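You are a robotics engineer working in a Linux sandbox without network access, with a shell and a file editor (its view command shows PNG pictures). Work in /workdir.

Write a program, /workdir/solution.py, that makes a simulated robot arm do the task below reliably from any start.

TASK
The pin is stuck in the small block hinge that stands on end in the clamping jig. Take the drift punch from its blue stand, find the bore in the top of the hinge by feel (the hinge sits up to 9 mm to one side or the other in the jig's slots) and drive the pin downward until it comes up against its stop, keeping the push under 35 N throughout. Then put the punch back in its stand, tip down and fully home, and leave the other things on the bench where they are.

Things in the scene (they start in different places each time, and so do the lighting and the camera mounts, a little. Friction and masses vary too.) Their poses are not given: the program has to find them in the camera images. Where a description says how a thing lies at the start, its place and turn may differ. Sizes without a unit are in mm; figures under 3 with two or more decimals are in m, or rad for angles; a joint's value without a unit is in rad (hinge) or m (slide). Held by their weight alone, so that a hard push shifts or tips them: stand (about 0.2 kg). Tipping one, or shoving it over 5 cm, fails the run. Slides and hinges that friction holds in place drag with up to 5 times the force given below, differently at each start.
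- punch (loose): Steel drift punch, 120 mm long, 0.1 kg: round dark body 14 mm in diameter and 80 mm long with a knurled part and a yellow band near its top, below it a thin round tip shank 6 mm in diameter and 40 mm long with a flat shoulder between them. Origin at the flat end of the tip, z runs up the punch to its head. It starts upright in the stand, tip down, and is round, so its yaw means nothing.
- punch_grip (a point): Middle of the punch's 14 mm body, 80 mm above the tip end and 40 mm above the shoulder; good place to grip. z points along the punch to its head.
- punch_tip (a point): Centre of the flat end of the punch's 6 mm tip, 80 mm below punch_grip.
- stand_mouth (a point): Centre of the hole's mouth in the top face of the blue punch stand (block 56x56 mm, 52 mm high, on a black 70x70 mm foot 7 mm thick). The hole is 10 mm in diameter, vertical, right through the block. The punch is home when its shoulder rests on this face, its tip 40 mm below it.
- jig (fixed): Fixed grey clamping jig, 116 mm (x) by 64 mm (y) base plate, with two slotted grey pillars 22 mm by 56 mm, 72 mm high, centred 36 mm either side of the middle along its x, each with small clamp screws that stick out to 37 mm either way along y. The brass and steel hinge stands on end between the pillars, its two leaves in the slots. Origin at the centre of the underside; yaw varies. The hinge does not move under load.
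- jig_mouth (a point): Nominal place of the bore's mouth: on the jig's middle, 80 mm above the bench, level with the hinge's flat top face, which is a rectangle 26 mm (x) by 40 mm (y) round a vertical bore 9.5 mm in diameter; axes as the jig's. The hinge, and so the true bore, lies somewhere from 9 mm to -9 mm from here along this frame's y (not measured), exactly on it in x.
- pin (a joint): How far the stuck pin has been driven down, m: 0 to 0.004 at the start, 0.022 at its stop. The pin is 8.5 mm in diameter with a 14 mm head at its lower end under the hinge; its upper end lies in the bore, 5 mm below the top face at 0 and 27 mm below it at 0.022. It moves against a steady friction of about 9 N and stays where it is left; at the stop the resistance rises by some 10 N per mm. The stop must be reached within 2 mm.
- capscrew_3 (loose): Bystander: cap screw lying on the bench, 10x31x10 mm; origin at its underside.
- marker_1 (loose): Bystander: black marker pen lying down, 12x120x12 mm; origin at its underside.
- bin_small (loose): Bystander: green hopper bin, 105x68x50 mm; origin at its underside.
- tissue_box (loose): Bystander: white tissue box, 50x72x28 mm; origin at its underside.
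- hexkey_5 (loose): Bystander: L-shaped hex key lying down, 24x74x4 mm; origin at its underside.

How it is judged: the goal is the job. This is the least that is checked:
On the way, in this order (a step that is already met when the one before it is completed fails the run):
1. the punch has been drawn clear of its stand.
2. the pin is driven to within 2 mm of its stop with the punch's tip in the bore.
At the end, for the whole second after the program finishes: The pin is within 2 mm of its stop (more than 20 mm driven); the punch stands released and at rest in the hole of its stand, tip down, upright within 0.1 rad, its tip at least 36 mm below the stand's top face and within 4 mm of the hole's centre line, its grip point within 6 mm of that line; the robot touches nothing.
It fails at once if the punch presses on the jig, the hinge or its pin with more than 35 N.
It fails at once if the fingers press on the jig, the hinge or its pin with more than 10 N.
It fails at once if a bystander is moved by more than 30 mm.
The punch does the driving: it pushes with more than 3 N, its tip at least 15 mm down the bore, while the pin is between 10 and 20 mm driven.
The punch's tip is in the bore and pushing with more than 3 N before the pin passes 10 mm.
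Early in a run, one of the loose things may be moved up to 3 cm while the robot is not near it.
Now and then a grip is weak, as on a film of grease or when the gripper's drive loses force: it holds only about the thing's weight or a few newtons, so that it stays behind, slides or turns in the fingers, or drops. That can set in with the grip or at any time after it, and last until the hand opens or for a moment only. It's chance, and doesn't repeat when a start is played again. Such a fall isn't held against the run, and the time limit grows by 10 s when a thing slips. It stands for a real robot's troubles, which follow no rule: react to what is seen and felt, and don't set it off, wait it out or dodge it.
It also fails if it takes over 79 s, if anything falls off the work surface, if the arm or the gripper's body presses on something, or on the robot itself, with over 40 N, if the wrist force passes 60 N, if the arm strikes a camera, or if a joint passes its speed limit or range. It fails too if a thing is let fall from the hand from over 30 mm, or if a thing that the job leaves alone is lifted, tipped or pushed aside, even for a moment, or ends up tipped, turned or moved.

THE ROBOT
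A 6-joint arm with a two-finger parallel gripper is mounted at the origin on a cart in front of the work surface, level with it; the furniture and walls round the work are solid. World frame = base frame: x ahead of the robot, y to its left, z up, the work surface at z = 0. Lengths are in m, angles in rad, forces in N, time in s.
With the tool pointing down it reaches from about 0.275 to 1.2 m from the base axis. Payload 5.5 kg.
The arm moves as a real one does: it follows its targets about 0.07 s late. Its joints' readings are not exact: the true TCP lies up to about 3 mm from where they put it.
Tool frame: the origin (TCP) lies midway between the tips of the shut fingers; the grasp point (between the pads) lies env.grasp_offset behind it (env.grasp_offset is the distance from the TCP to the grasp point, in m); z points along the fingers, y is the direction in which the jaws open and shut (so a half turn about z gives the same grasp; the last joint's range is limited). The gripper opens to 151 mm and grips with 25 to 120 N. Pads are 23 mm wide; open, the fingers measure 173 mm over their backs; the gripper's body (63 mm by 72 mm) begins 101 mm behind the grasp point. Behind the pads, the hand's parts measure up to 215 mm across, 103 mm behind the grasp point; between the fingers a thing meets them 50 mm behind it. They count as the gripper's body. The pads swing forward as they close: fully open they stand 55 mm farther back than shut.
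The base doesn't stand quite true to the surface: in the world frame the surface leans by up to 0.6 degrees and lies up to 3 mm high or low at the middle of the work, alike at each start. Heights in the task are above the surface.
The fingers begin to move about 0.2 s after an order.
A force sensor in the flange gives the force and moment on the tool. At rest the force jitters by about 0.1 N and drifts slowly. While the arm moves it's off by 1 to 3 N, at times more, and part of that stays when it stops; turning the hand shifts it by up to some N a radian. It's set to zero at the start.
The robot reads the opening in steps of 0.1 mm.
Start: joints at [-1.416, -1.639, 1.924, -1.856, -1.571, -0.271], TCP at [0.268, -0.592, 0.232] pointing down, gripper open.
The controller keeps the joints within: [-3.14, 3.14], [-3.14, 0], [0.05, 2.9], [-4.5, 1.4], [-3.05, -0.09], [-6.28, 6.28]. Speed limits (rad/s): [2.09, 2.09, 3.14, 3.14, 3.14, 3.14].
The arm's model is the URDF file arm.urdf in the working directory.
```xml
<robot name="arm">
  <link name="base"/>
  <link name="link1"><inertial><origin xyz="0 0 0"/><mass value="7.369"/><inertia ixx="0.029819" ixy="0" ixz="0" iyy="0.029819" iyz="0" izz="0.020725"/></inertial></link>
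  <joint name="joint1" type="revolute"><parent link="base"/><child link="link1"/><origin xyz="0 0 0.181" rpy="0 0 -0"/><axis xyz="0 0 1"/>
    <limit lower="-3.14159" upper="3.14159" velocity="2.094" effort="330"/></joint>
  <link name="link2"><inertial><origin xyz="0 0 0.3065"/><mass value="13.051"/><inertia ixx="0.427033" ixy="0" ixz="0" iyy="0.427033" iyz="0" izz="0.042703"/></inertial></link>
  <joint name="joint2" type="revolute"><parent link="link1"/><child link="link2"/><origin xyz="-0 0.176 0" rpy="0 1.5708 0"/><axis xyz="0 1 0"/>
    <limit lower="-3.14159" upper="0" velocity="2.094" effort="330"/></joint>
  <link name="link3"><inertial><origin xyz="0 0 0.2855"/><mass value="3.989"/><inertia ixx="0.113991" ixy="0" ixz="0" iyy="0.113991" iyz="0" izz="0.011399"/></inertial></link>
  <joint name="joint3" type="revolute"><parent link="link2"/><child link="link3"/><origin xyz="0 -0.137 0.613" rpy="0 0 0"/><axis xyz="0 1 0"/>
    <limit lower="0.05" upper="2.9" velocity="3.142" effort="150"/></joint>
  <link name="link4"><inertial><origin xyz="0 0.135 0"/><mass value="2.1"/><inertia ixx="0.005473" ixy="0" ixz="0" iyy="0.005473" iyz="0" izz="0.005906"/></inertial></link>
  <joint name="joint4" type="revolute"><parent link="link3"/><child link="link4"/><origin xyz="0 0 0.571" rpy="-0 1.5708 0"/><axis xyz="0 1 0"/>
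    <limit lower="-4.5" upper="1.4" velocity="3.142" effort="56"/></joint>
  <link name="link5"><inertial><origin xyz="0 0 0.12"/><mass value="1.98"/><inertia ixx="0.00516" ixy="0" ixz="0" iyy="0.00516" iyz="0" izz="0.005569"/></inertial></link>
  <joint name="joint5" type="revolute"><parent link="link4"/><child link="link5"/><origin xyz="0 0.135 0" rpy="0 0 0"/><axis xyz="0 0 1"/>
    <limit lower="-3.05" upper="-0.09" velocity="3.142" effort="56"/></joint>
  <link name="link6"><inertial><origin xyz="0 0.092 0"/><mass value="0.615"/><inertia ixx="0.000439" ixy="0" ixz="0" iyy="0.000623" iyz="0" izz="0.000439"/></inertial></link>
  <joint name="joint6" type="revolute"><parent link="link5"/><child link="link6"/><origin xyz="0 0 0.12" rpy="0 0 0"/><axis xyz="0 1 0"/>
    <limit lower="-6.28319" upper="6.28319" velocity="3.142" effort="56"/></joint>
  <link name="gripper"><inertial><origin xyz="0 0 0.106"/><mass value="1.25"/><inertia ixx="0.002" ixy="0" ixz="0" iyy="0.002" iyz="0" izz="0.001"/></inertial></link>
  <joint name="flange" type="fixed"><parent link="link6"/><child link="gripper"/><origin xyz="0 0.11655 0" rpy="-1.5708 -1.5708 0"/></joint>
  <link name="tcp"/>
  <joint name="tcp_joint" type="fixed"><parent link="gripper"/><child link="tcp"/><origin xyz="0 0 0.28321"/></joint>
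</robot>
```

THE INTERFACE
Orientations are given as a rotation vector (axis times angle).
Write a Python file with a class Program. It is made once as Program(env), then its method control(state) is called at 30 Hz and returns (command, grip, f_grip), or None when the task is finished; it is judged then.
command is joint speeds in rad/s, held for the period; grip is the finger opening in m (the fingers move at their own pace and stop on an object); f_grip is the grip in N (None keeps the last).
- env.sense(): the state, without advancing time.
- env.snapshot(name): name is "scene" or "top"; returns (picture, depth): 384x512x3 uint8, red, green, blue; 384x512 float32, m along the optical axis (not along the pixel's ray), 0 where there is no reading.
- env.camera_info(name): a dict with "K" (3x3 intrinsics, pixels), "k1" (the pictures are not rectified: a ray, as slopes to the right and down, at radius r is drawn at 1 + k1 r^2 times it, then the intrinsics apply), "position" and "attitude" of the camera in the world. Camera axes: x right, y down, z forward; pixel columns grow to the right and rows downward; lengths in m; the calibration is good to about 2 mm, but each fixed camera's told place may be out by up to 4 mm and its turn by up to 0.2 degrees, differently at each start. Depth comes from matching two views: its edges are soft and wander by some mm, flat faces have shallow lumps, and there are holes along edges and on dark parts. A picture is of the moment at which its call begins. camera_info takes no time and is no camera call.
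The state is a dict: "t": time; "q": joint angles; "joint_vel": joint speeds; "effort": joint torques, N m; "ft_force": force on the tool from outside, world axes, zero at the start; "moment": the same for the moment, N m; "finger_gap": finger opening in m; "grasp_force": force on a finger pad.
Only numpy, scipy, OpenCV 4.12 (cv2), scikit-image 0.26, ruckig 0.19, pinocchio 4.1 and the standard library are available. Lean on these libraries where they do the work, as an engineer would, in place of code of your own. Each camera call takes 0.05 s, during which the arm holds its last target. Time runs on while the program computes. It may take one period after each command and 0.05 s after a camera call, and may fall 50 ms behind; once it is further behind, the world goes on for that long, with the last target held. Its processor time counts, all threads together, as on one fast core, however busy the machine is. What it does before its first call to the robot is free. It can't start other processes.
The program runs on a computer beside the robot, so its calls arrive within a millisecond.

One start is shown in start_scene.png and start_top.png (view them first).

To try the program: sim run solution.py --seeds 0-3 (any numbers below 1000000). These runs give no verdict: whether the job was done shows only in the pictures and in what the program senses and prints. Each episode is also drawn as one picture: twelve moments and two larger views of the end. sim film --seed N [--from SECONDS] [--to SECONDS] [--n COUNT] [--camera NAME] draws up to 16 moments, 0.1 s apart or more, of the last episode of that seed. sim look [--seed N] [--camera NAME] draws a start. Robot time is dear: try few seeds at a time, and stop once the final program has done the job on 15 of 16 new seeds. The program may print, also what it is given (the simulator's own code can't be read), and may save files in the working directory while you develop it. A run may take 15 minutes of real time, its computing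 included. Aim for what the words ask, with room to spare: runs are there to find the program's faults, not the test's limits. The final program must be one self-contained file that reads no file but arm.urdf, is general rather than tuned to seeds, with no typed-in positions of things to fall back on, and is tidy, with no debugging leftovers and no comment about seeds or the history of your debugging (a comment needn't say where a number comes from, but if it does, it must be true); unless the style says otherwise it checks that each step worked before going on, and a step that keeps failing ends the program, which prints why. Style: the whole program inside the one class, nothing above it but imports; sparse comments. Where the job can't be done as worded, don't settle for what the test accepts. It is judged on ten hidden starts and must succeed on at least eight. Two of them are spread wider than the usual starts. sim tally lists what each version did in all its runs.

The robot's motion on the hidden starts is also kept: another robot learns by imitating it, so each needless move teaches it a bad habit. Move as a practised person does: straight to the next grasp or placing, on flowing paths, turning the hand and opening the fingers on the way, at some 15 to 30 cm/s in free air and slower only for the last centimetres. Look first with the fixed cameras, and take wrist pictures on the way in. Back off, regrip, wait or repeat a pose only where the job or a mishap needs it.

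View /workdir/start_scene.png

View /workdir/start_top.png

```bash
cd /workdir; ls -la; sim --help; sim run --help; sim film --help; sim look --help; nproc; python -V
```

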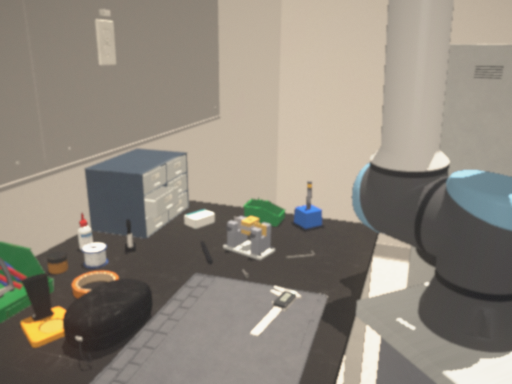

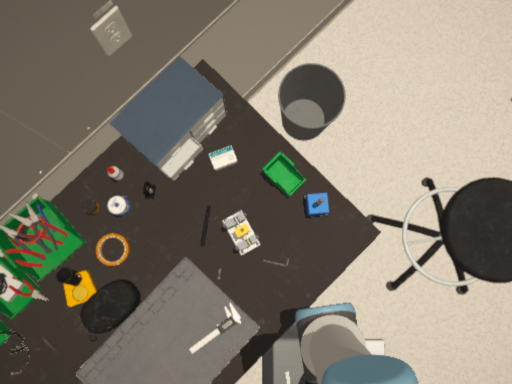

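```text
total 472
drwxr-xr-x  3 agent agent   4096 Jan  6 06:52 .
drwxr-xr-x 23 root  root    4096 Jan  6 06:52 ..
-rw-r--r--  1 agent agent   2863 Jan  1  1970 arm.urdf
drwxr-xr-x  2 agent agent   4096 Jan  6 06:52 pics
-rw-r--r--  1 agent agent 214362 Jan  1  1970 start_scene.png
-rw-r--r--  1 agent agent 247940 Jan  1  1970 start_top.png
usage: sim [-h] {run,look,film,tally} ...

positional arguments:
  {run,look,film,tally}

options:
  -h, --help            show this help message and exit
usage: sim run [-h] [--seeds SEEDS] [--film] program

positional arguments:
  program

options:
  -h, --help     show this help message and exit
  --seeds SEEDS
  --film
usage: sim film [-h] [--seed SEED] [--from START] [--to STOP] [--n N]
                [--camera CAMERA]

options:
  -h, --help       show this help message and exit
  --seed SEED
  --from START
  --to STOP
  --n N
  --camera CAMERA
usage: sim look [-h] [--seed SEED] [--camera CAMERA]

options:
  -h, --help       show this help message and exit
  --seed SEED
  --camera CAMERA
4
Python 3.13.15
```

```bash
cd /workdir; mkdir -p dev data; cat > dev/cap.py <<'E'
import numpy as np, pickle, time, os, glob
class Program:
    def __init__(s, env):
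        s.env=env
    def control(s, st):
        e=s.env; d={'st':st,'go':e.grasp_offset}
        for n in ('top','scene'):
            d[n]=[e.snapshot(n) for _ in range(2)]; d[n+'_i']=e.camera_info(n)
        k=len(glob.glob('/workdir/data/c*.pkl'))
        fn='/workdir/data/c%d.pkl'%time.time_ns()
        pickle.dump(d,open(fn,'wb'))
        print(fn,st,e.grasp_offset,d['top_i'],d['scene_i'], [a for a in dir(e) if a[0]!='_'])
        return None
E
sim run dev/cap.py --seeds 0-1; ls data pics
```

```text
seed 0: ran (1.5 s)
  peaks (forces smoothed over 0.04 s; joint_speed as a share of its limit): {'wrist_N': 0.04, 'joint_speed': 0.0}
  printed:
    /workdir/data/c1799218383954178130.pkl {'t': 0.0, 'q': array([-1.41600152, -1.63870061,  1.9242027 , -1.85629958, -1.57079916,
           -0.27100388]), 'joint_vel': array([ 0.00123143, -0.00073386, -0.00268485, -0.00102643, -0.00229273,
            0.00012694]), 'effort': array([ 3.18985907e-01, -4.11728702e+01, -4.70735918e+01, -4.55154864e+00,
            7.85541167e-03,  1.57117208e-02]), 'ft_force': array([0., 0., 0.]), 'moment': array([-4.15993141e-05, -5.85315640e-04,  3.54063518e-04]), 'grasp_force': 0.0, 'finger_gap': 0.15079199999999998} 0.018 {'K': array([[475.82888657,   0.        , 255.39115384],
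           [  0.        , 475.82888657, 201.83994914],
           [  0.        ,   0.        ,   1.        ]]), 'k1': 0.016389880273197044, 'position': array([0.36880392, 0.23115714, 1.38281388]), 'attitude': array([-2.15458147,  2.14463973, -0.16410599])} {'K': array([[461.78780222,   0.        , 253.62493541],
           [  0.        , 461.78780222, 196.81478781],
           [  0.        ,   0.        ,   1.        ]]), 'k1': 0.009426495103398371, 'position': array([-0.49073397,  0.69795129,  0.47058672]), 'attitude': array([-1.10994826,  1.84121191, -1.29453866])} ['Unreachable', 'camera_info', 'grasp_offset', 'sense', 'snapshot']
seed 1: ran (1.5 s)
  peaks (forces smoothed over 0.04 s; joint_speed as a share of its limit): {'wrist_N': 0.04, 'joint_speed': 0.0}
  printed:
    /workdir/data/c1799218383811529171.pkl {'t': 0.0, 'q': array([-1.41599973, -1.63869896,  1.92420019, -1.85630136, -1.57079865,
           -0.27099914]), 'joint_vel': array([-0.00044355,  0.00044689, -0.0023276 , -0.00011915,  0.00236824,
            0.00224039]), 'effort': array([ 3.27518054e-01, -4.12244640e+01, -4.70541185e+01, -4.54570558e+00,
            5.13333349e-02,  3.66131480e-02]), 'ft_force': array([0., 0., 0.]), 'moment': array([0.00678414, 0.0045225 , 0.00255634]), 'grasp_force': 0.0, 'finger_gap': 0.15079199999999998} 0.018 {'K': array([[475.82888657,   0.        , 255.39115384],
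           [  0.        , 475.82888657, 201.83994914],
           [  0.        ,   0.        ,   1.        ]]), 'k1': 0.016389880273197044, 'position': array([0.37104856, 0.21969567, 1.37997764]), 'attitude': array([-2.14490647,  2.18510483, -0.14375893])} {'K': array([[461.78780222,   0.        , 253.62493541],
           [  0.        , 461.78780222, 196.81478781],
           [  0.        ,   0.        ,   1.        ]]), 'k1': 0.009426495103398371, 'position': array([-0.47541998,  0.71577702,  0.47504497]), 'attitude': array([-1.15156375,  1.81878378, -1.29500753])} ['Unreachable', 'camera_info', 'grasp_offset', 'sense', 'snapshot']
2 run
data:
c1799218383811529171.pkl
c1799218383954178130.pkl

pics:
```

```bash
cd /workdir; sim run dev/cap.py --seeds 2-11 | grep -c ran; ls data pics; sim look --seed 1; sim look --seed 1 --camera foo; sim tally
```

```text
10
data:
c1799218383811529171.pkl
c1799218383954178130.pkl
c1799218396021059855.pkl
c1799218396518630744.pkl
c1799218396810384708.pkl
c1799218396955634242.pkl
c1799218405052460396.pkl
c1799218405344773651.pkl
c1799218405792324986.pkl
c1799218405989652826.pkl
c1799218411785712766.pkl
c1799218412068881078.pkl

pics:
picture: /workdir/pics/look_1.png
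version 1, dev/cap.py: 12 runs, on seeds 0-11; peak wrist force 0 N, highest fall 0 mm, largest shift of a thing to be left alone 0 mm
The program as it stands hasn't run.
refused: cameras: scene, top
```

```bash
cd /workdir; cat > dev/v.py <<'E'
import pickle,glob,cv2,numpy as np
fs=sorted(glob.glob('data/c*.pkl'))
for cam in('top','scene'):
    ims=[pickle.load(open(f,'rb'))[cam][0][0][...,::-1] for f in fs]
    cv2.imwrite(f'pics/all_{cam}.png',np.vstack([np.hstack(ims[i:i+4]) for i in range(0,12,4)]))
E
python dev/v.py
```

View /workdir/pics/all_top.png

View /workdir/pics/all_scene.png

View /workdir/pics/look_1.png

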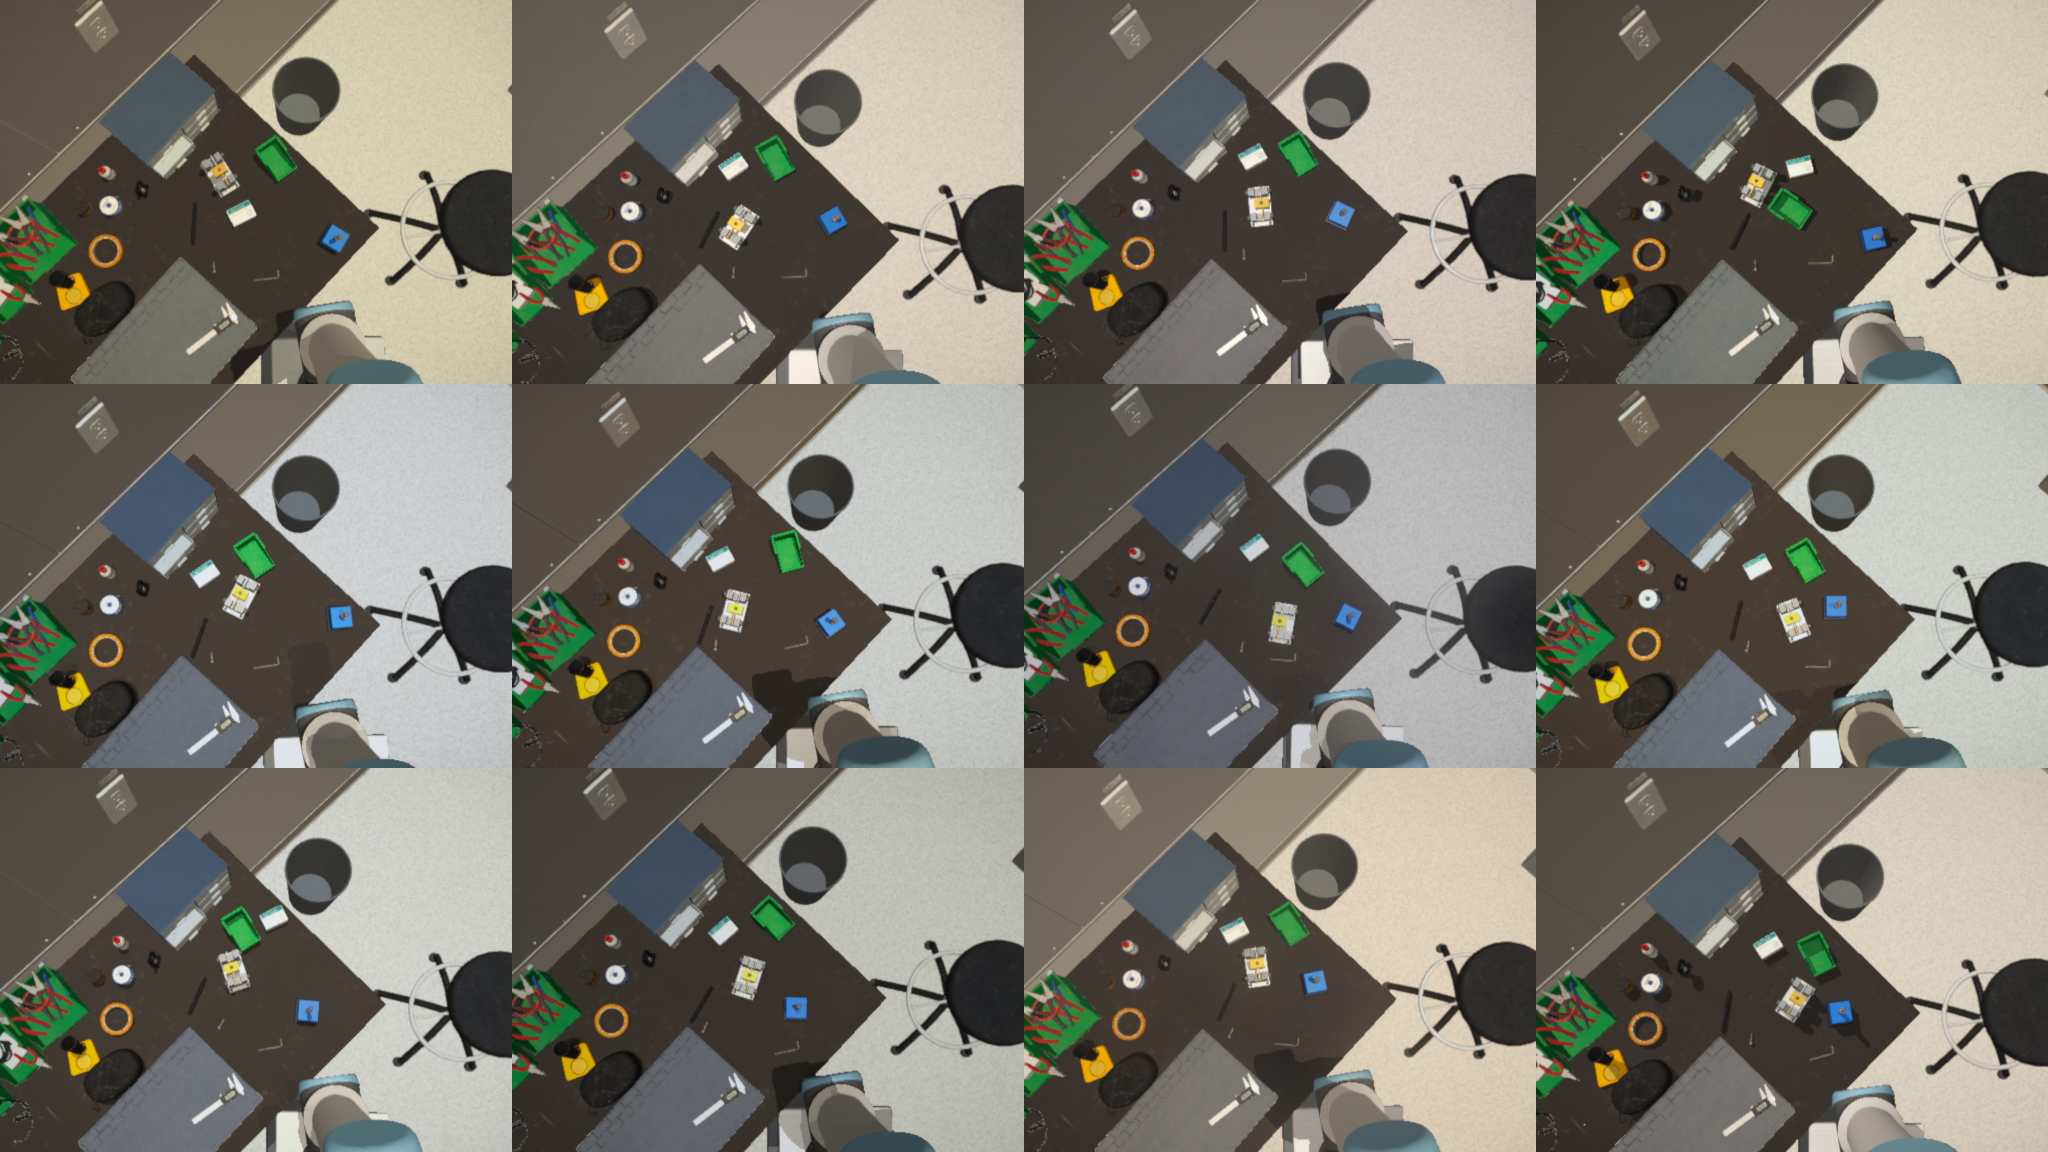

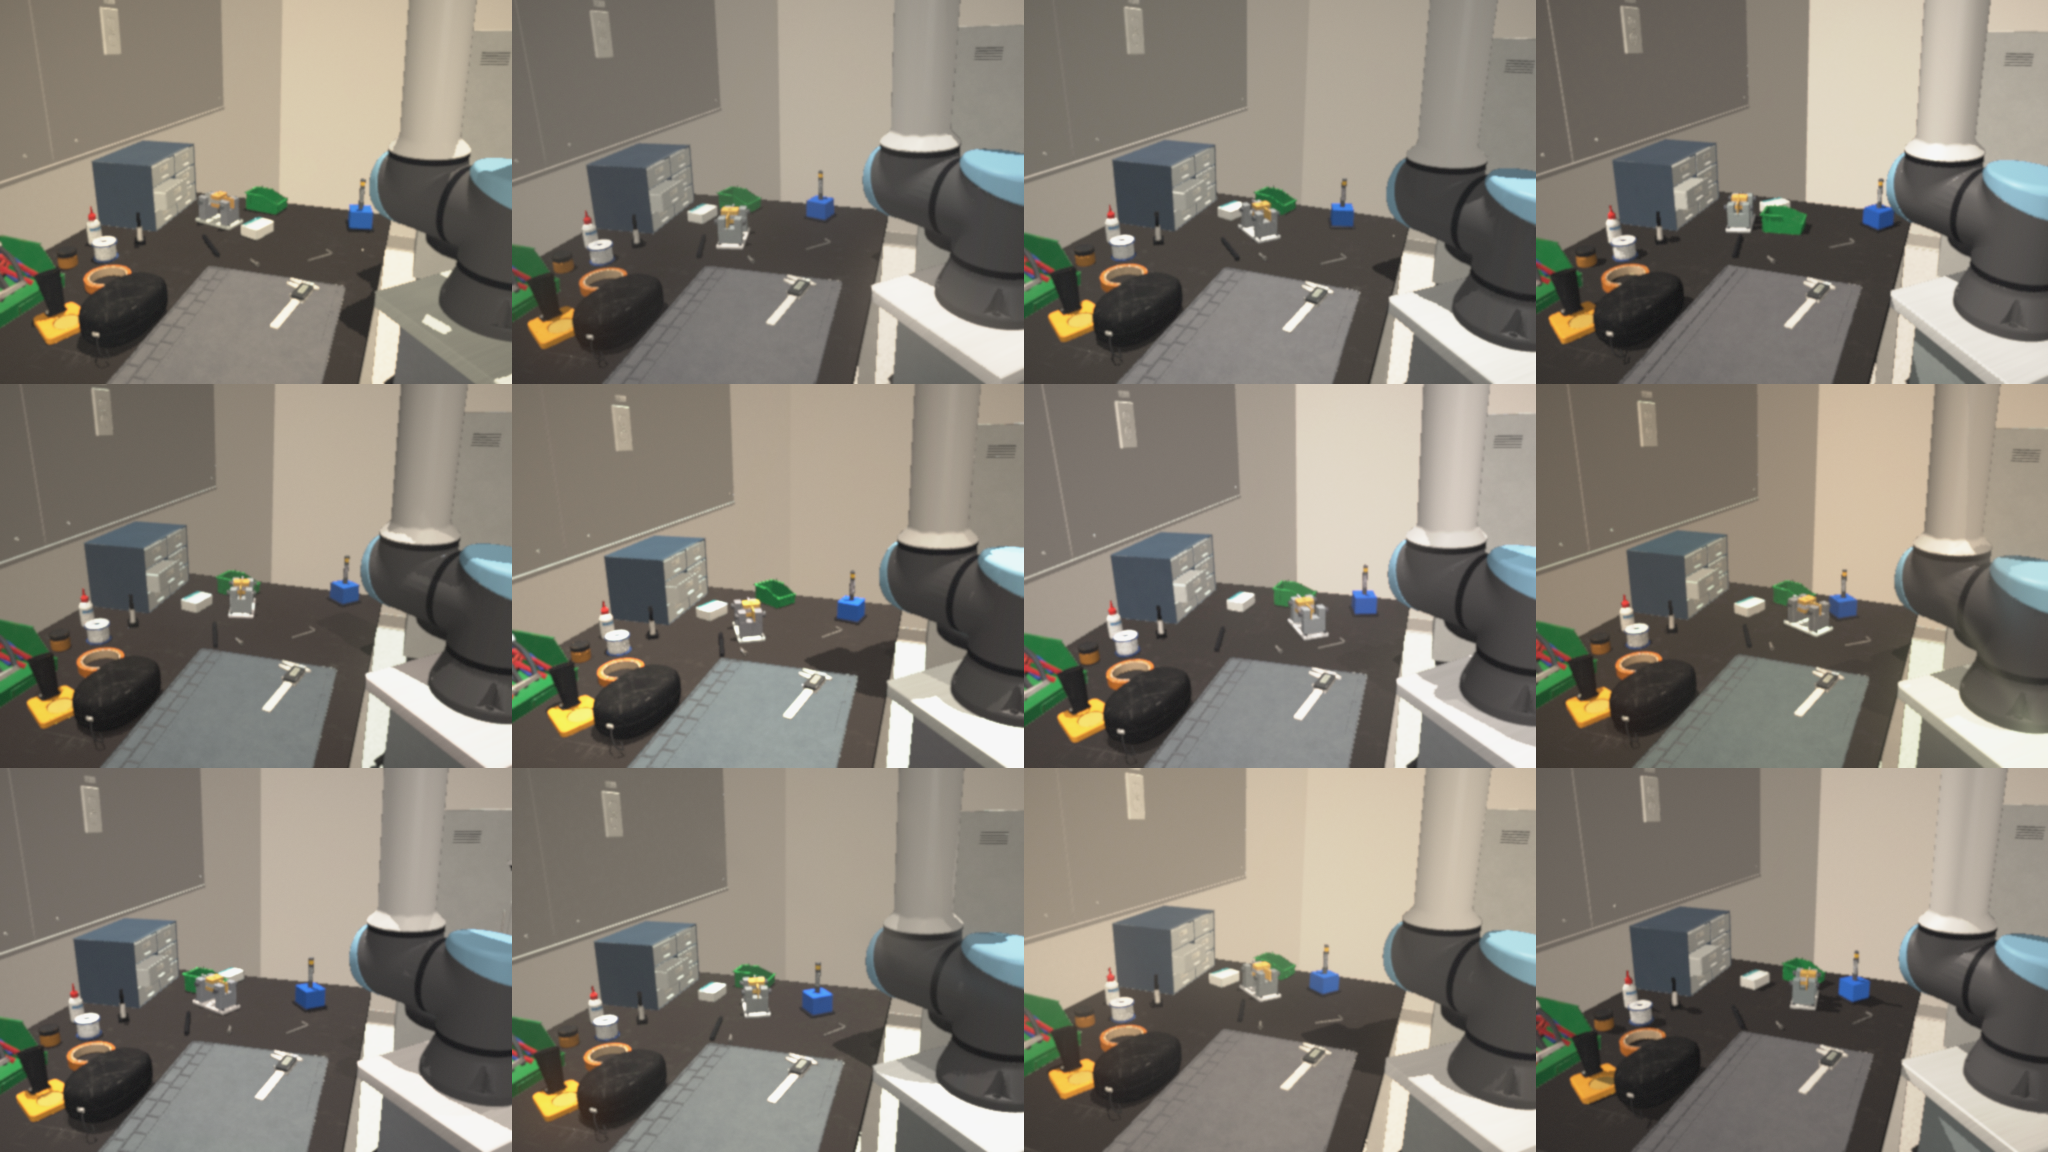

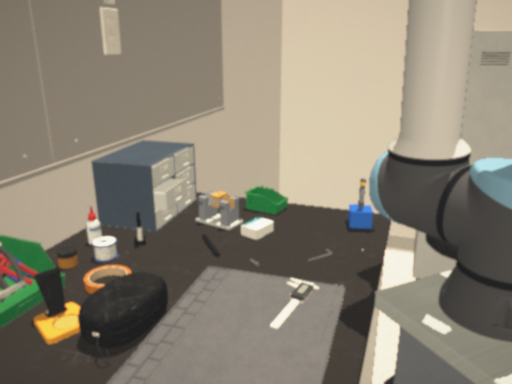

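```bash
cd /workdir; cat > dev/common.py <<'E'
import pickle,glob,cv2,numpy as np
from scipy.spatial.transform import Rotation as Ro
fs=sorted(glob.glob('/workdir/data/c*.pkl'))
D=[pickle.load(open(f,'rb')) for f in fs]
def cloud(dep,ci):
    K=ci['K'];v,u=np.mgrid[:384,:512]
    xd=np.stack([(u-K[0,2])/K[0,0],(v-K[1,2])/K[1,1]],-1);x=xd.copy()
    for _ in range(4): x=xd/(1+ci['k1']*(x**2).sum(-1,keepdims=True))
    r=np.concatenate([x,np.ones((384,512,1))],-1)@Ro.from_rotvec(ci['attitude']).as_matrix().T
    return ci['position']+r*dep[...,None]
def proj(P,ci):
    c=(np.asarray(P)-ci['position'])@Ro.from_rotvec(ci['attitude']).as_matrix()
    x=c[...,:2]/c[...,2:];x=x*(1+ci['k1']*(x**2).sum(-1,keepdims=True))
    return x*ci['K'][0,0]+ci['K'][:2,2]
E
cat > dev/v2.py <<'E'
from common import *
rows=[]
for d in D:
    im,dep=d['top'][0];P=cloud(dep,d['top_i']);h=cv2.cvtColor(im,cv2.COLOR_RGB2HSV)
    ok=(P[...,2]>.03)&(P[...,2]<.1)&(dep>0)&(P[...,1]<.45)&(P[...,0]>.3)
    b=ok&(h[...,0]>100)&(h[...,0]<120)&(h[...,1]>160)&(h[...,2]>120)
    y=ok&(h[...,0]>14)&(h[...,0]<35)&(h[...,1]>100)&(h[...,2]>150)&(P[...,2]>.06)
    r=[]
    for m in(b,y):
        c=np.median(P[m],0);print(c.round(3),m.sum(),end=' ')
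        u,v=proj(c,d['top_i']).astype(int)
        r.append(cv2.resize(im[v-24:v+24,u-24:u+24,::-1],None,fx=5,fy=5,interpolation=0))
        z=cv2.applyColorMap((np.clip((P[v-24:v+24,u-24:u+24,2]+.01)/.15,0,1)*255).astype('u1'),cv2.COLORMAP_TURBO);z[dep[v-24:v+24,u-24:u+24]==0]=0
        r.append(cv2.resize(z,None,fx=5,fy=5,interpolation=0))
        u,v=proj(c+[0,0,.02],d['scene_i']).astype(int)
        r.append(cv2.resize(d['scene'][0][0][v-30:v+30,u-30:u+30,::-1],None,fx=4,fy=4,interpolation=0))
    print()
    rows.append(np.hstack(r))
cv2.imwrite('pics/z0.png',np.vstack(rows[:6]));cv2.imwrite('pics/z1.png',np.vstack(rows[6:]))
d=D[0];print(np.std(d['top'][0][0].astype(float)-d['top'][1][0]),np.median(abs(d['top'][0][1]-d['top'][1][1])))
# height map
P=cloud(d['top'][0][1],d['top_i'])
z=cv2.applyColorMap((np.clip((P[...,2]+.02)/.3,0,1)*255).astype('u1'),cv2.COLORMAP_TURBO);z[d['top'][0][1]==0]=0
cv2.imwrite('pics/h.png',cv2.resize(z,None,fx=2,fy=2,interpolation=0))
for uv in [(160,110),(175,160),(130,60),(60,100),(250,250),(300,200),(180,220)]: print(uv,P[uv[1],uv[0]])
E
python dev/v2.py
```

View /workdir/pics/z0.png

View /workdir/pics/z1.png

View /workdir/pics/h.png

```text
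[ 0.426 -0.015  0.05 ] 346 [0.622 0.301 0.075] 131 
[0.51  0.042 0.052] 355 [0.5   0.311 0.075] 121 
[0.483 0.043 0.04 ] 13 [0.541 0.262 0.077] 104 
[ 0.436 -0.014  0.055] 328 [0.605 0.308 0.079] 139 
[ 0.471 -0.031  0.05 ] 348 [0.548 0.243 0.073] 102 
[0.446 0.032 0.05 ] 249 [0.487 0.298 0.073] 111 
[0.456 0.008 0.054] 312 [0.44  0.199 0.076] 105 
[0.497 0.075 0.052] 261 [0.461 0.198 0.077] 117 
[0.423 0.075 0.051] 52 [0.558 0.292 0.075] 122 
[0.433 0.112 0.054] 360 [0.523 0.238 0.081] 119 
[0.518 0.103 0.051] 37 [0.565 0.251 0.075] 109 
[0.449 0.078 0.051] 346 [0.484 0.197 0.077] 116 
0.7691858860376494 0.0035853386
(160, 110) [0.76269328 0.44757166 0.17202656]
(175, 160) [0.65005501 0.42371723 0.07482179]
(130, 60) [0.84369598 0.49432498 0.29988146]
(60, 100) [0.72043365 0.62304779 0.37990477]
(250, 250) [0.39799692 0.21928249 0.00195038]
(300, 200) [0.54022149 0.07093637 0.00459851]
(180, 220) [ 0.48885494  0.42132433 -0.00364143]
```

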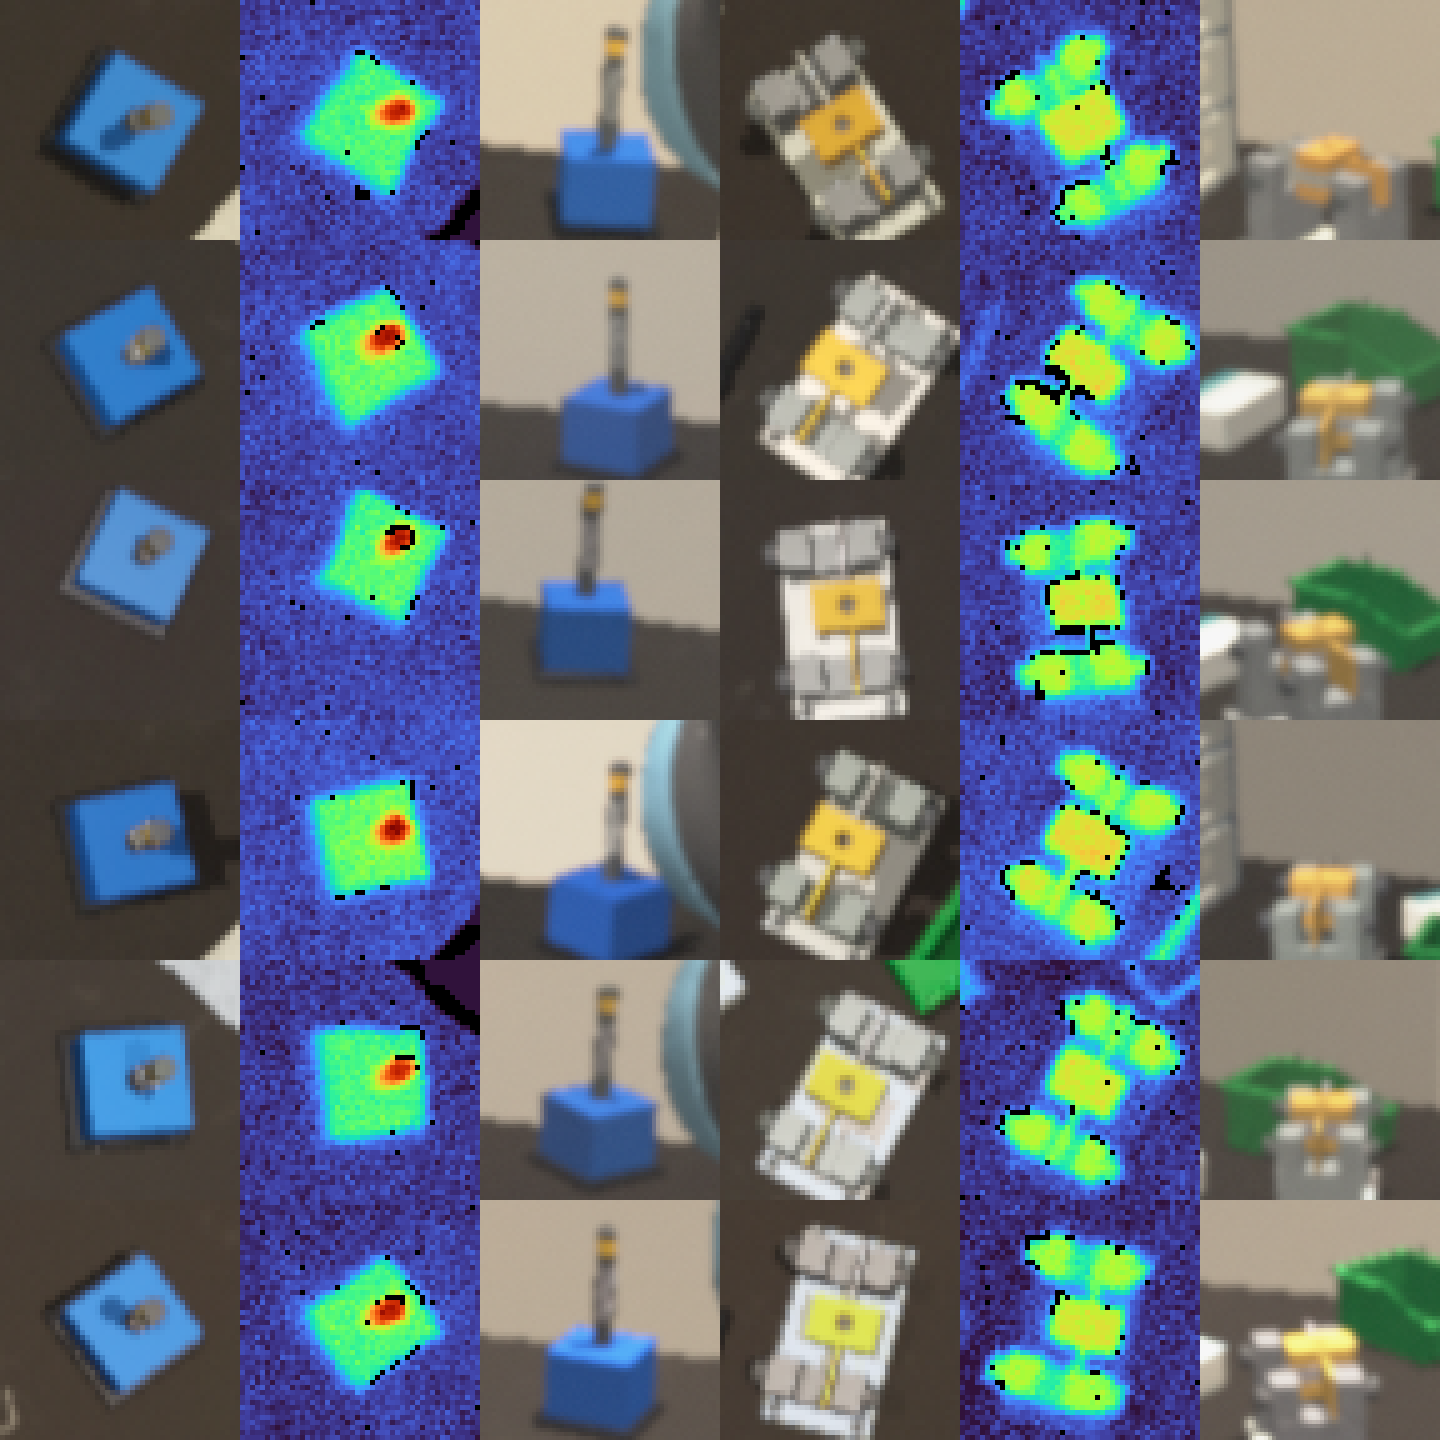

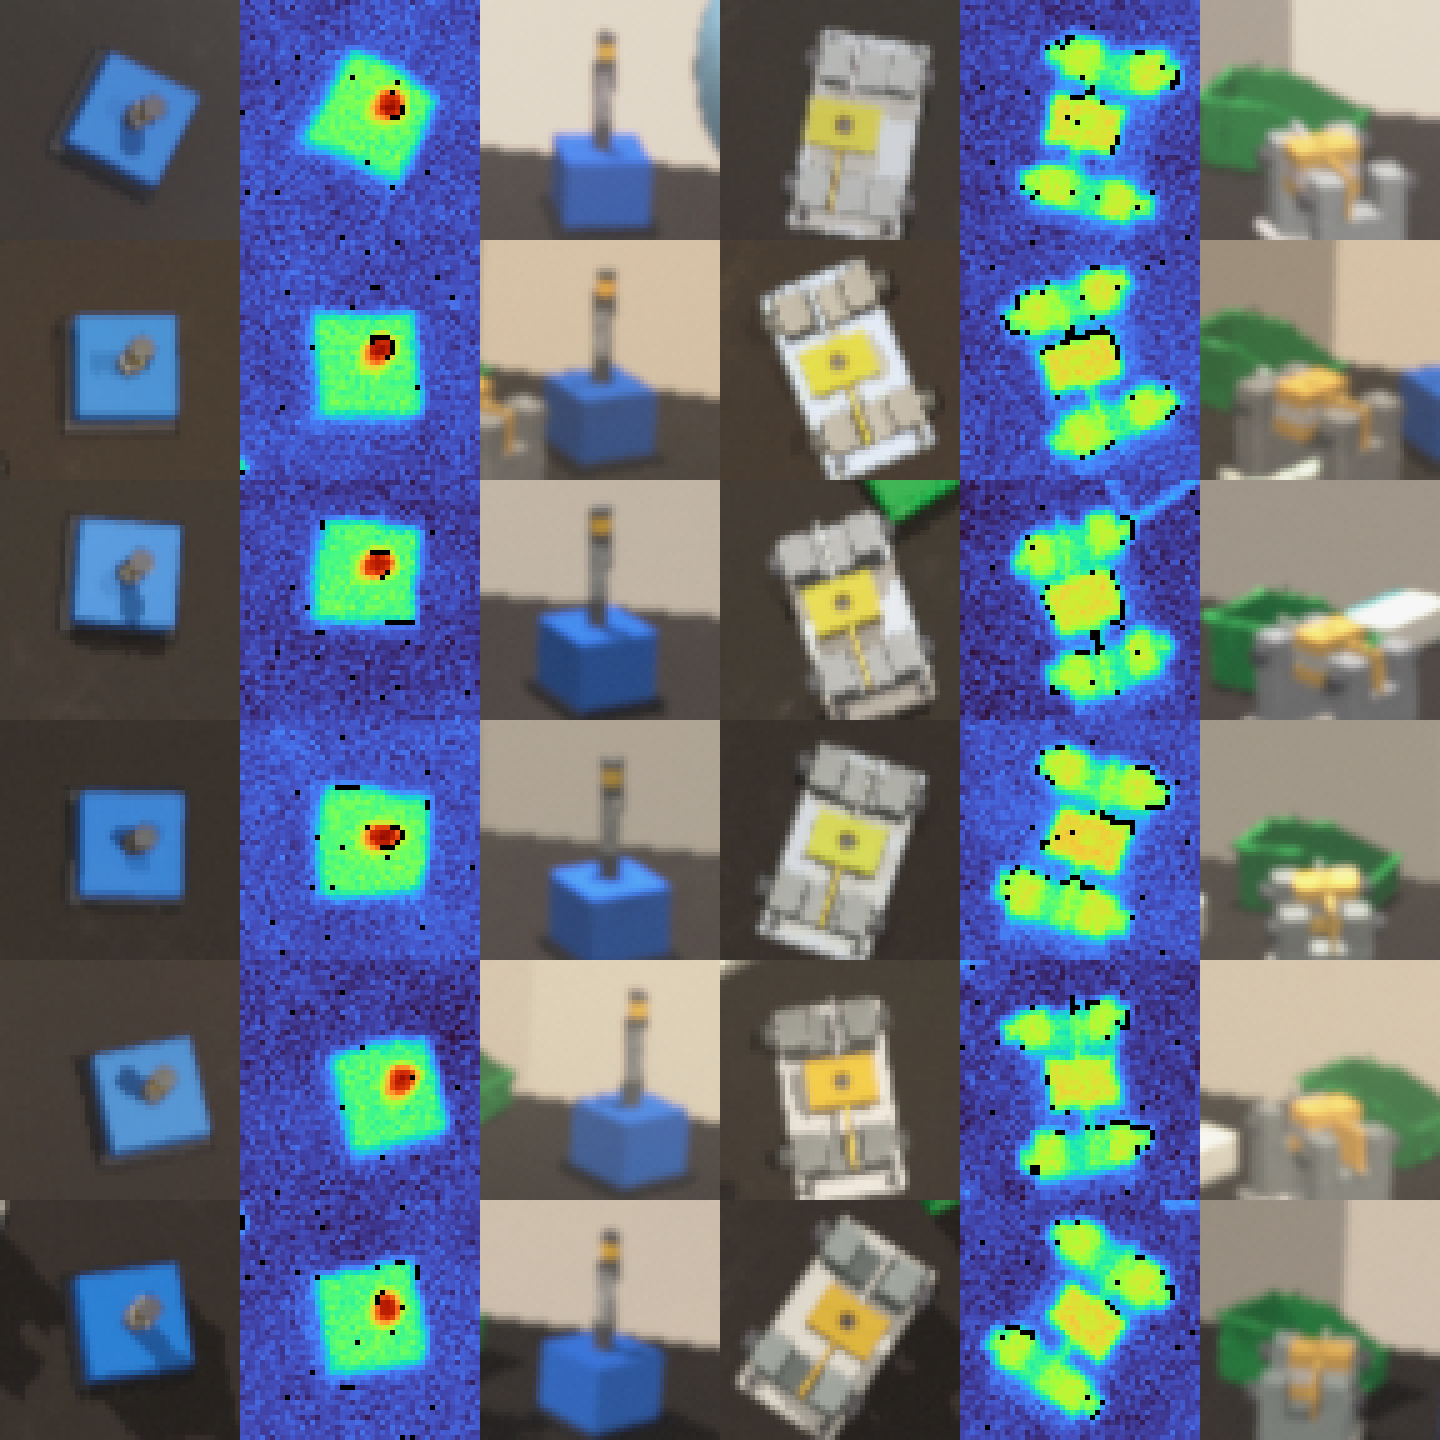

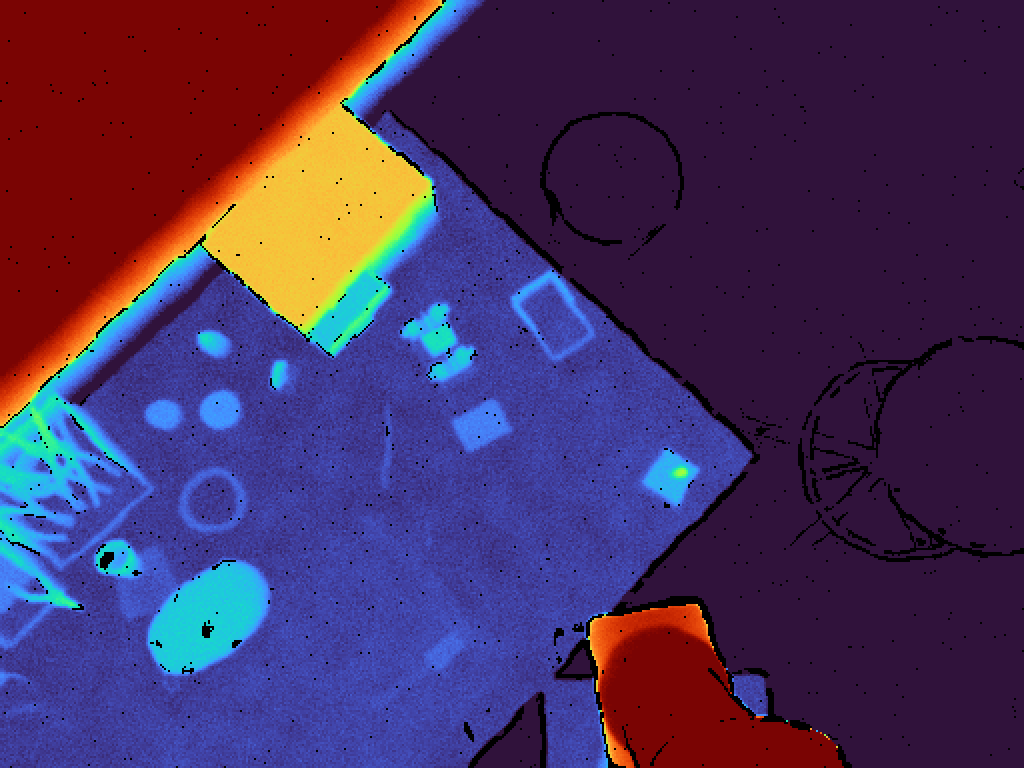

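```bash
cd /workdir; cat > dev/p1.py <<'E'
from common import *
import time
from scipy.optimize import least_squares
from scipy.special import expit
def hit(uv,z,ci):
    K=ci['K'];xd=(np.asarray(uv)-K[:2,2])/K[0,0];x=xd
    for _ in range(3): x=xd/(1+ci['k1']*(x**2).sum(-1,keepdims=True))
    r=np.concatenate([x,np.ones(x.shape[:-1]+(1,))],-1)@Ro.from_rotvec(ci['attitude']).as_matrix().T
    return ci['position']+r*((z-ci['position'][2])/r[...,2:])
def fit(ch,ci,c,yaw,half,drop,hole,skip):
    u,v=proj(c,ci).astype(int);n=int(np.hypot(*half)/.0028)+4
    vv,uu=np.mgrid[v-n:v+n+1,u-n:u+n+1];uv=np.stack([uu,vv],-1).reshape(-1,2)
    def box(P,p):
        d=(P-p[:2])@np.array([[np.cos(p[2]),-np.sin(p[2])],[np.sin(p[2]),np.cos(p[2])]])
        return expit((half-abs(d))/.0011).prod(1),d
    A=hit(uv,c[2],ci)[:,:2];_,d=box(A,np.r_[c[:2],yaw])
    k=((abs(d)-half).max(1)<.008)&((abs(d)-half).max(1)>-skip)
    uv=uv[k];A=A[k];B=hit(uv,c[2]-drop,ci)[:,:2];y=ch[uv[:,1],uv[:,0]]
    def res(p):
        t,d=box(A,p);s=np.maximum(box(B,p)[0]-t,0)
        M=np.c_[np.ones(len(t)),t,s,expit((hole-np.hypot(*d.T))/.0011)]
        return M@np.linalg.lstsq(M,y,rcond=1e-4)[0]-y
    r=least_squares(res,np.r_[c[:2],yaw],x_scale=[.001,.001,.03],loss='soft_l1',f_scale=8,max_nfev=20)
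    return r.x,np.sqrt(np.mean(r.fun**2))/y.std()
for d in D:
  for k in (0,1):
    im,dep=d['top'][k];ci=d['top_i'];P=cloud(dep,ci);h=cv2.cvtColor(im,cv2.COLOR_RGB2HSV);f=im.astype(float)
    ok=(P[...,2]>.03)&(P[...,2]<.1)&(dep>0)&(P[...,1]<.45)&(P[...,0]>.3)
    b=ok&(h[...,0]>95)&(h[...,0]<120)&(h[...,1]>110)&(h[...,2]>110)
    y=ok&(h[...,0]>14)&(h[...,0]<38)&(h[...,1]>100)&(h[...,2]>130)&(P[...,2]>.06)
    y=cv2.morphologyEx(y.astype('u1'),cv2.MORPH_OPEN,np.ones((3,3)))>0
    pl=(abs(P[...,2])<.012)&(dep>0)&(P[...,0]>.3)&(P[...,0]<.7)&(P[...,1]<.4)&(P[...,1]>-.1)&(h[...,2]<100)
    Q=P[pl];co=np.linalg.lstsq(np.c_[np.ones(len(Q)),Q[:,:2]-[.5,.15]],Q[:,2],rcond=None)[0]
    t=time.time()
    out=[]
    for m,z,ch,half,drop,hole,skip in((b,.052,f[...,2]-f[...,0],np.array([.028,.028]),.045,0,.008),(y,.08,(f[...,0]+f[...,1])/2-f[...,2],np.array([.02,.013]),.008,.00475,1)):
        pts=hit(np.argwhere(m)[:,::-1],z,ci)[:,:2]
        c,s,a=cv2.minAreaRect(pts.astype('f4')*1000);a=np.radians(a)+(s[0]<s[1])*np.pi/2
        c=np.r_[np.array(c)/1000,z]
        x,e=fit(ch,ci,c,a,half,drop,hole,skip)
        inner=cv2.erode(m.astype('u1'),np.ones((3,3)))>0
        zz=np.median(P[inner][:,2])-co@np.r_[1,x[:2]-[.5,.15]]
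        out+=[(x[:2]*1000).round(1),((x[:2]-c[:2])*1000).round(1),round(e,2),round(zz*1000,1)]
    # scene: yellow band offset
    S=np.r_[out[0]/1000,.12];u,v=proj(S,d['scene_i']);sf=d['scene'][k][0].astype(float)
    u0,v0=int(u)-7,int(v)-8;w=sf[v0:v0+17,u0:u0+15];w=np.clip((w[...,0]-w[...,2])/w[...,0]-.4,0,1)
    vv,uu=np.mgrid[:17,:15]
    print(*out,(co*1000).round(1),'band',np.round([(w*uu).sum()/w.sum()+u0-u,(w*vv).sum()/w.sum()+v0-v],2),round(time.time()-t,3))
E
python dev/p1.py
python - <<'E'
import pinocchio as pin,numpy as np
m=pin.buildModelFromUrdf('/workdir/arm.urdf');d=m.createData()
pin.framesForwardKinematics(m,d,np.array([-1.416, -1.639, 1.924, -1.856, -1.571, -0.271]));print(d.oMf[m.getFrameId('tcp')])
E
```

```text
[426.4 -20.6] [ 0.2 -2.3] 0.17 51.4 [620.8 301.7] [0.5 1.4] 0.23 78.6 [-1.3  0.8 -4.2] band [0.02 0.22] 0.042
[426.4 -20.6] [ 0.1 -2.3] 0.17 51.5 [620.8 301.7] [-0.2  2.1] 0.23 78.3 [-1.5 -0.3 -2.8] band [0.01 0.23] 0.03
[514.2  36.1] [ 0.9 -3.1] 0.32 52.7 [499.8 309.6] [-1.8  1.8] 0.18 78.4 [ 0.3 -0.8 -4.7] band [1.87 1.23] 0.027
[514.2  36.1] [ 0.4 -2. ] 0.27 52.8 [499.8 309.6] [-0.   0.5] 0.19 80.3 [ 0.3 -0.3 -4.5] band [1.87 1.22] 0.031
[509.3  33.4] [ 0.6 -3.1] 0.16 51.1 [539.7 261.7] [-1.2 -0.2] 0.18 79.7 [ 0.1 -2.2 -5.5] band [-2.2  -0.74] 0.029
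[509.3  33.4] [ 1.6 -1.8] 0.16 52.0 [539.7 261.7] [-1.9 -0.4] 0.18 79.3 [ 0.1 -2.3 -6. ] band [-2.19 -0.74] 0.027
[436.7 -22.2] [-0.8 -3.6] 0.37 52.9 [607.2 307.3] [1.5 1.4] 0.23 78.4 [ 2.6  2.2 -1.2] band [-0.3   1.91] 0.036
[436.7 -22.2] [ 0.2 -3.2] 0.37 50.9 [607.2 307.3] [2.5 0.4] 0.23 78.0 [ 2.4  1.5 -1.6] band [-0.3   1.91] 0.036
[474.7 -38.2] [ 2.2 -3.2] 0.29 51.8 [546.3 242.8] [-2.   0.6] 0.21 77.4 [-2.2 -2.9 -2.8] band [-1.66 -1.08] 0.028
[474.7 -38.2] [ 0.8 -1.9] 0.29 51.2 [546.2 242.8] [-1.4  0.3] 0.22 79.0 [-2.1 -4.2 -4.9] band [-1.66 -1.05] 0.025
[447.7  25.1] [ 0.6 -1.4] 0.22 53.3 [487.8 297.3] [0.4 2. ] 0.22 79.8 [-2.8 -1.1 -6. ] band [-1.85 -0.74] 0.029
[447.7  25.1] [ 0.2 -1. ] 0.21 53.3 [487.8 297.3] [0.2 1. ] 0.21 78.8 [-2.8  0.4 -5.3] band [-1.86 -0.74] 0.028
[459.7   0.9] [ 0.6 -2. ] 0.13 52.6 [440.1 198.5] [-0.3  1.1] 0.17 77.3 [ 1.2  1.4 -6.9] band [-1.53 -1.08] 0.026
[459.7   0.9] [ 0.6 -2. ] 0.13 51.5 [440.1 198.5] [-0.3  1.1] 0.18 77.6 [ 1.3  1.6 -7.2] band [-1.53 -1.08] 0.029
[497.4  73.2] [ 2.  -0.8] 0.15 50.5 [461.5 202.5] [0.2 1. ] 0.21 77.3 [ 2.2 -2.4 -3. ] band [-1.27 -1.49] 0.029
[497.4  73.2] [ 1.9 -1. ] 0.15 50.7 [461.5 202.5] [-0.4 -0.6] 0.2 78.0 [ 2.3 -1.1 -3.3] band [-1.28 -1.48] 0.032
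[440.8  72.6] [ 0.5 -1.9] 0.18 52.5 [557.6 292.9] [0.5 0.1] 0.26 77.8 [-0.3 -0.3 -4.7] band [1.32 0.91] 0.034
[440.8  72.6] [-0.4 -1.6] 0.19 51.1 [557.6 292.9] [0.9 1.7] 0.26 79.4 [-0.4 -1.3 -4.8] band [1.34 0.89] 0.034
[434.6 107.4] [ 0.8 -0.6] 0.16 50.8 [523.5 237.5] [-0.   0.1] 0.21 79.4 [ 3.2  2.6 -3.6] band [0.74 1.47] 0.028
[434.6 107.3] [ 0.8 -0.6] 0.16 50.6 [523.5 237.5] [1.1 0.5] 0.21 80.5 [ 3.2  1.7 -3.3] band [0.69 1.49] 0.03
[512.3  85.8] [ 1.1 -2.1] 0.16 52.0 [566.  251.6] [1.2 0.6] 0.19 78.3 [-0.7 -0.6 -2.2] band [ 0.79 -0.43] 0.032
[512.3  85.8] [ 0.2 -0.6] 0.16 50.8 [566.  251.6] [ 1.1 -0.8] 0.19 78.6 [-0.7 -2.1 -2. ] band [ 0.78 -0.43] 0.029
[450.5  73.1] [-0.1 -2.5] 0.19 50.7 [483.9 195.1] [-0.5 -1.1] 0.17 80.0 [ 0.3 -5.2 -6.4] band [-1.3   0.13] 0.031
[450.5  73.1] [-0.5 -2. ] 0.19 51.3 [483.9 195.1] [-0.5 -1.1] 0.17 79.5 [ 0.1 -5.4 -5.5] band [-1.3   0.14] 0.031
  R =
    0.413049    -0.910709 -0.000174314
   -0.910709    -0.413049 -0.000226899
 0.000134638  0.000252469           -1
  p =  0.268396 -0.591968  0.232296
```

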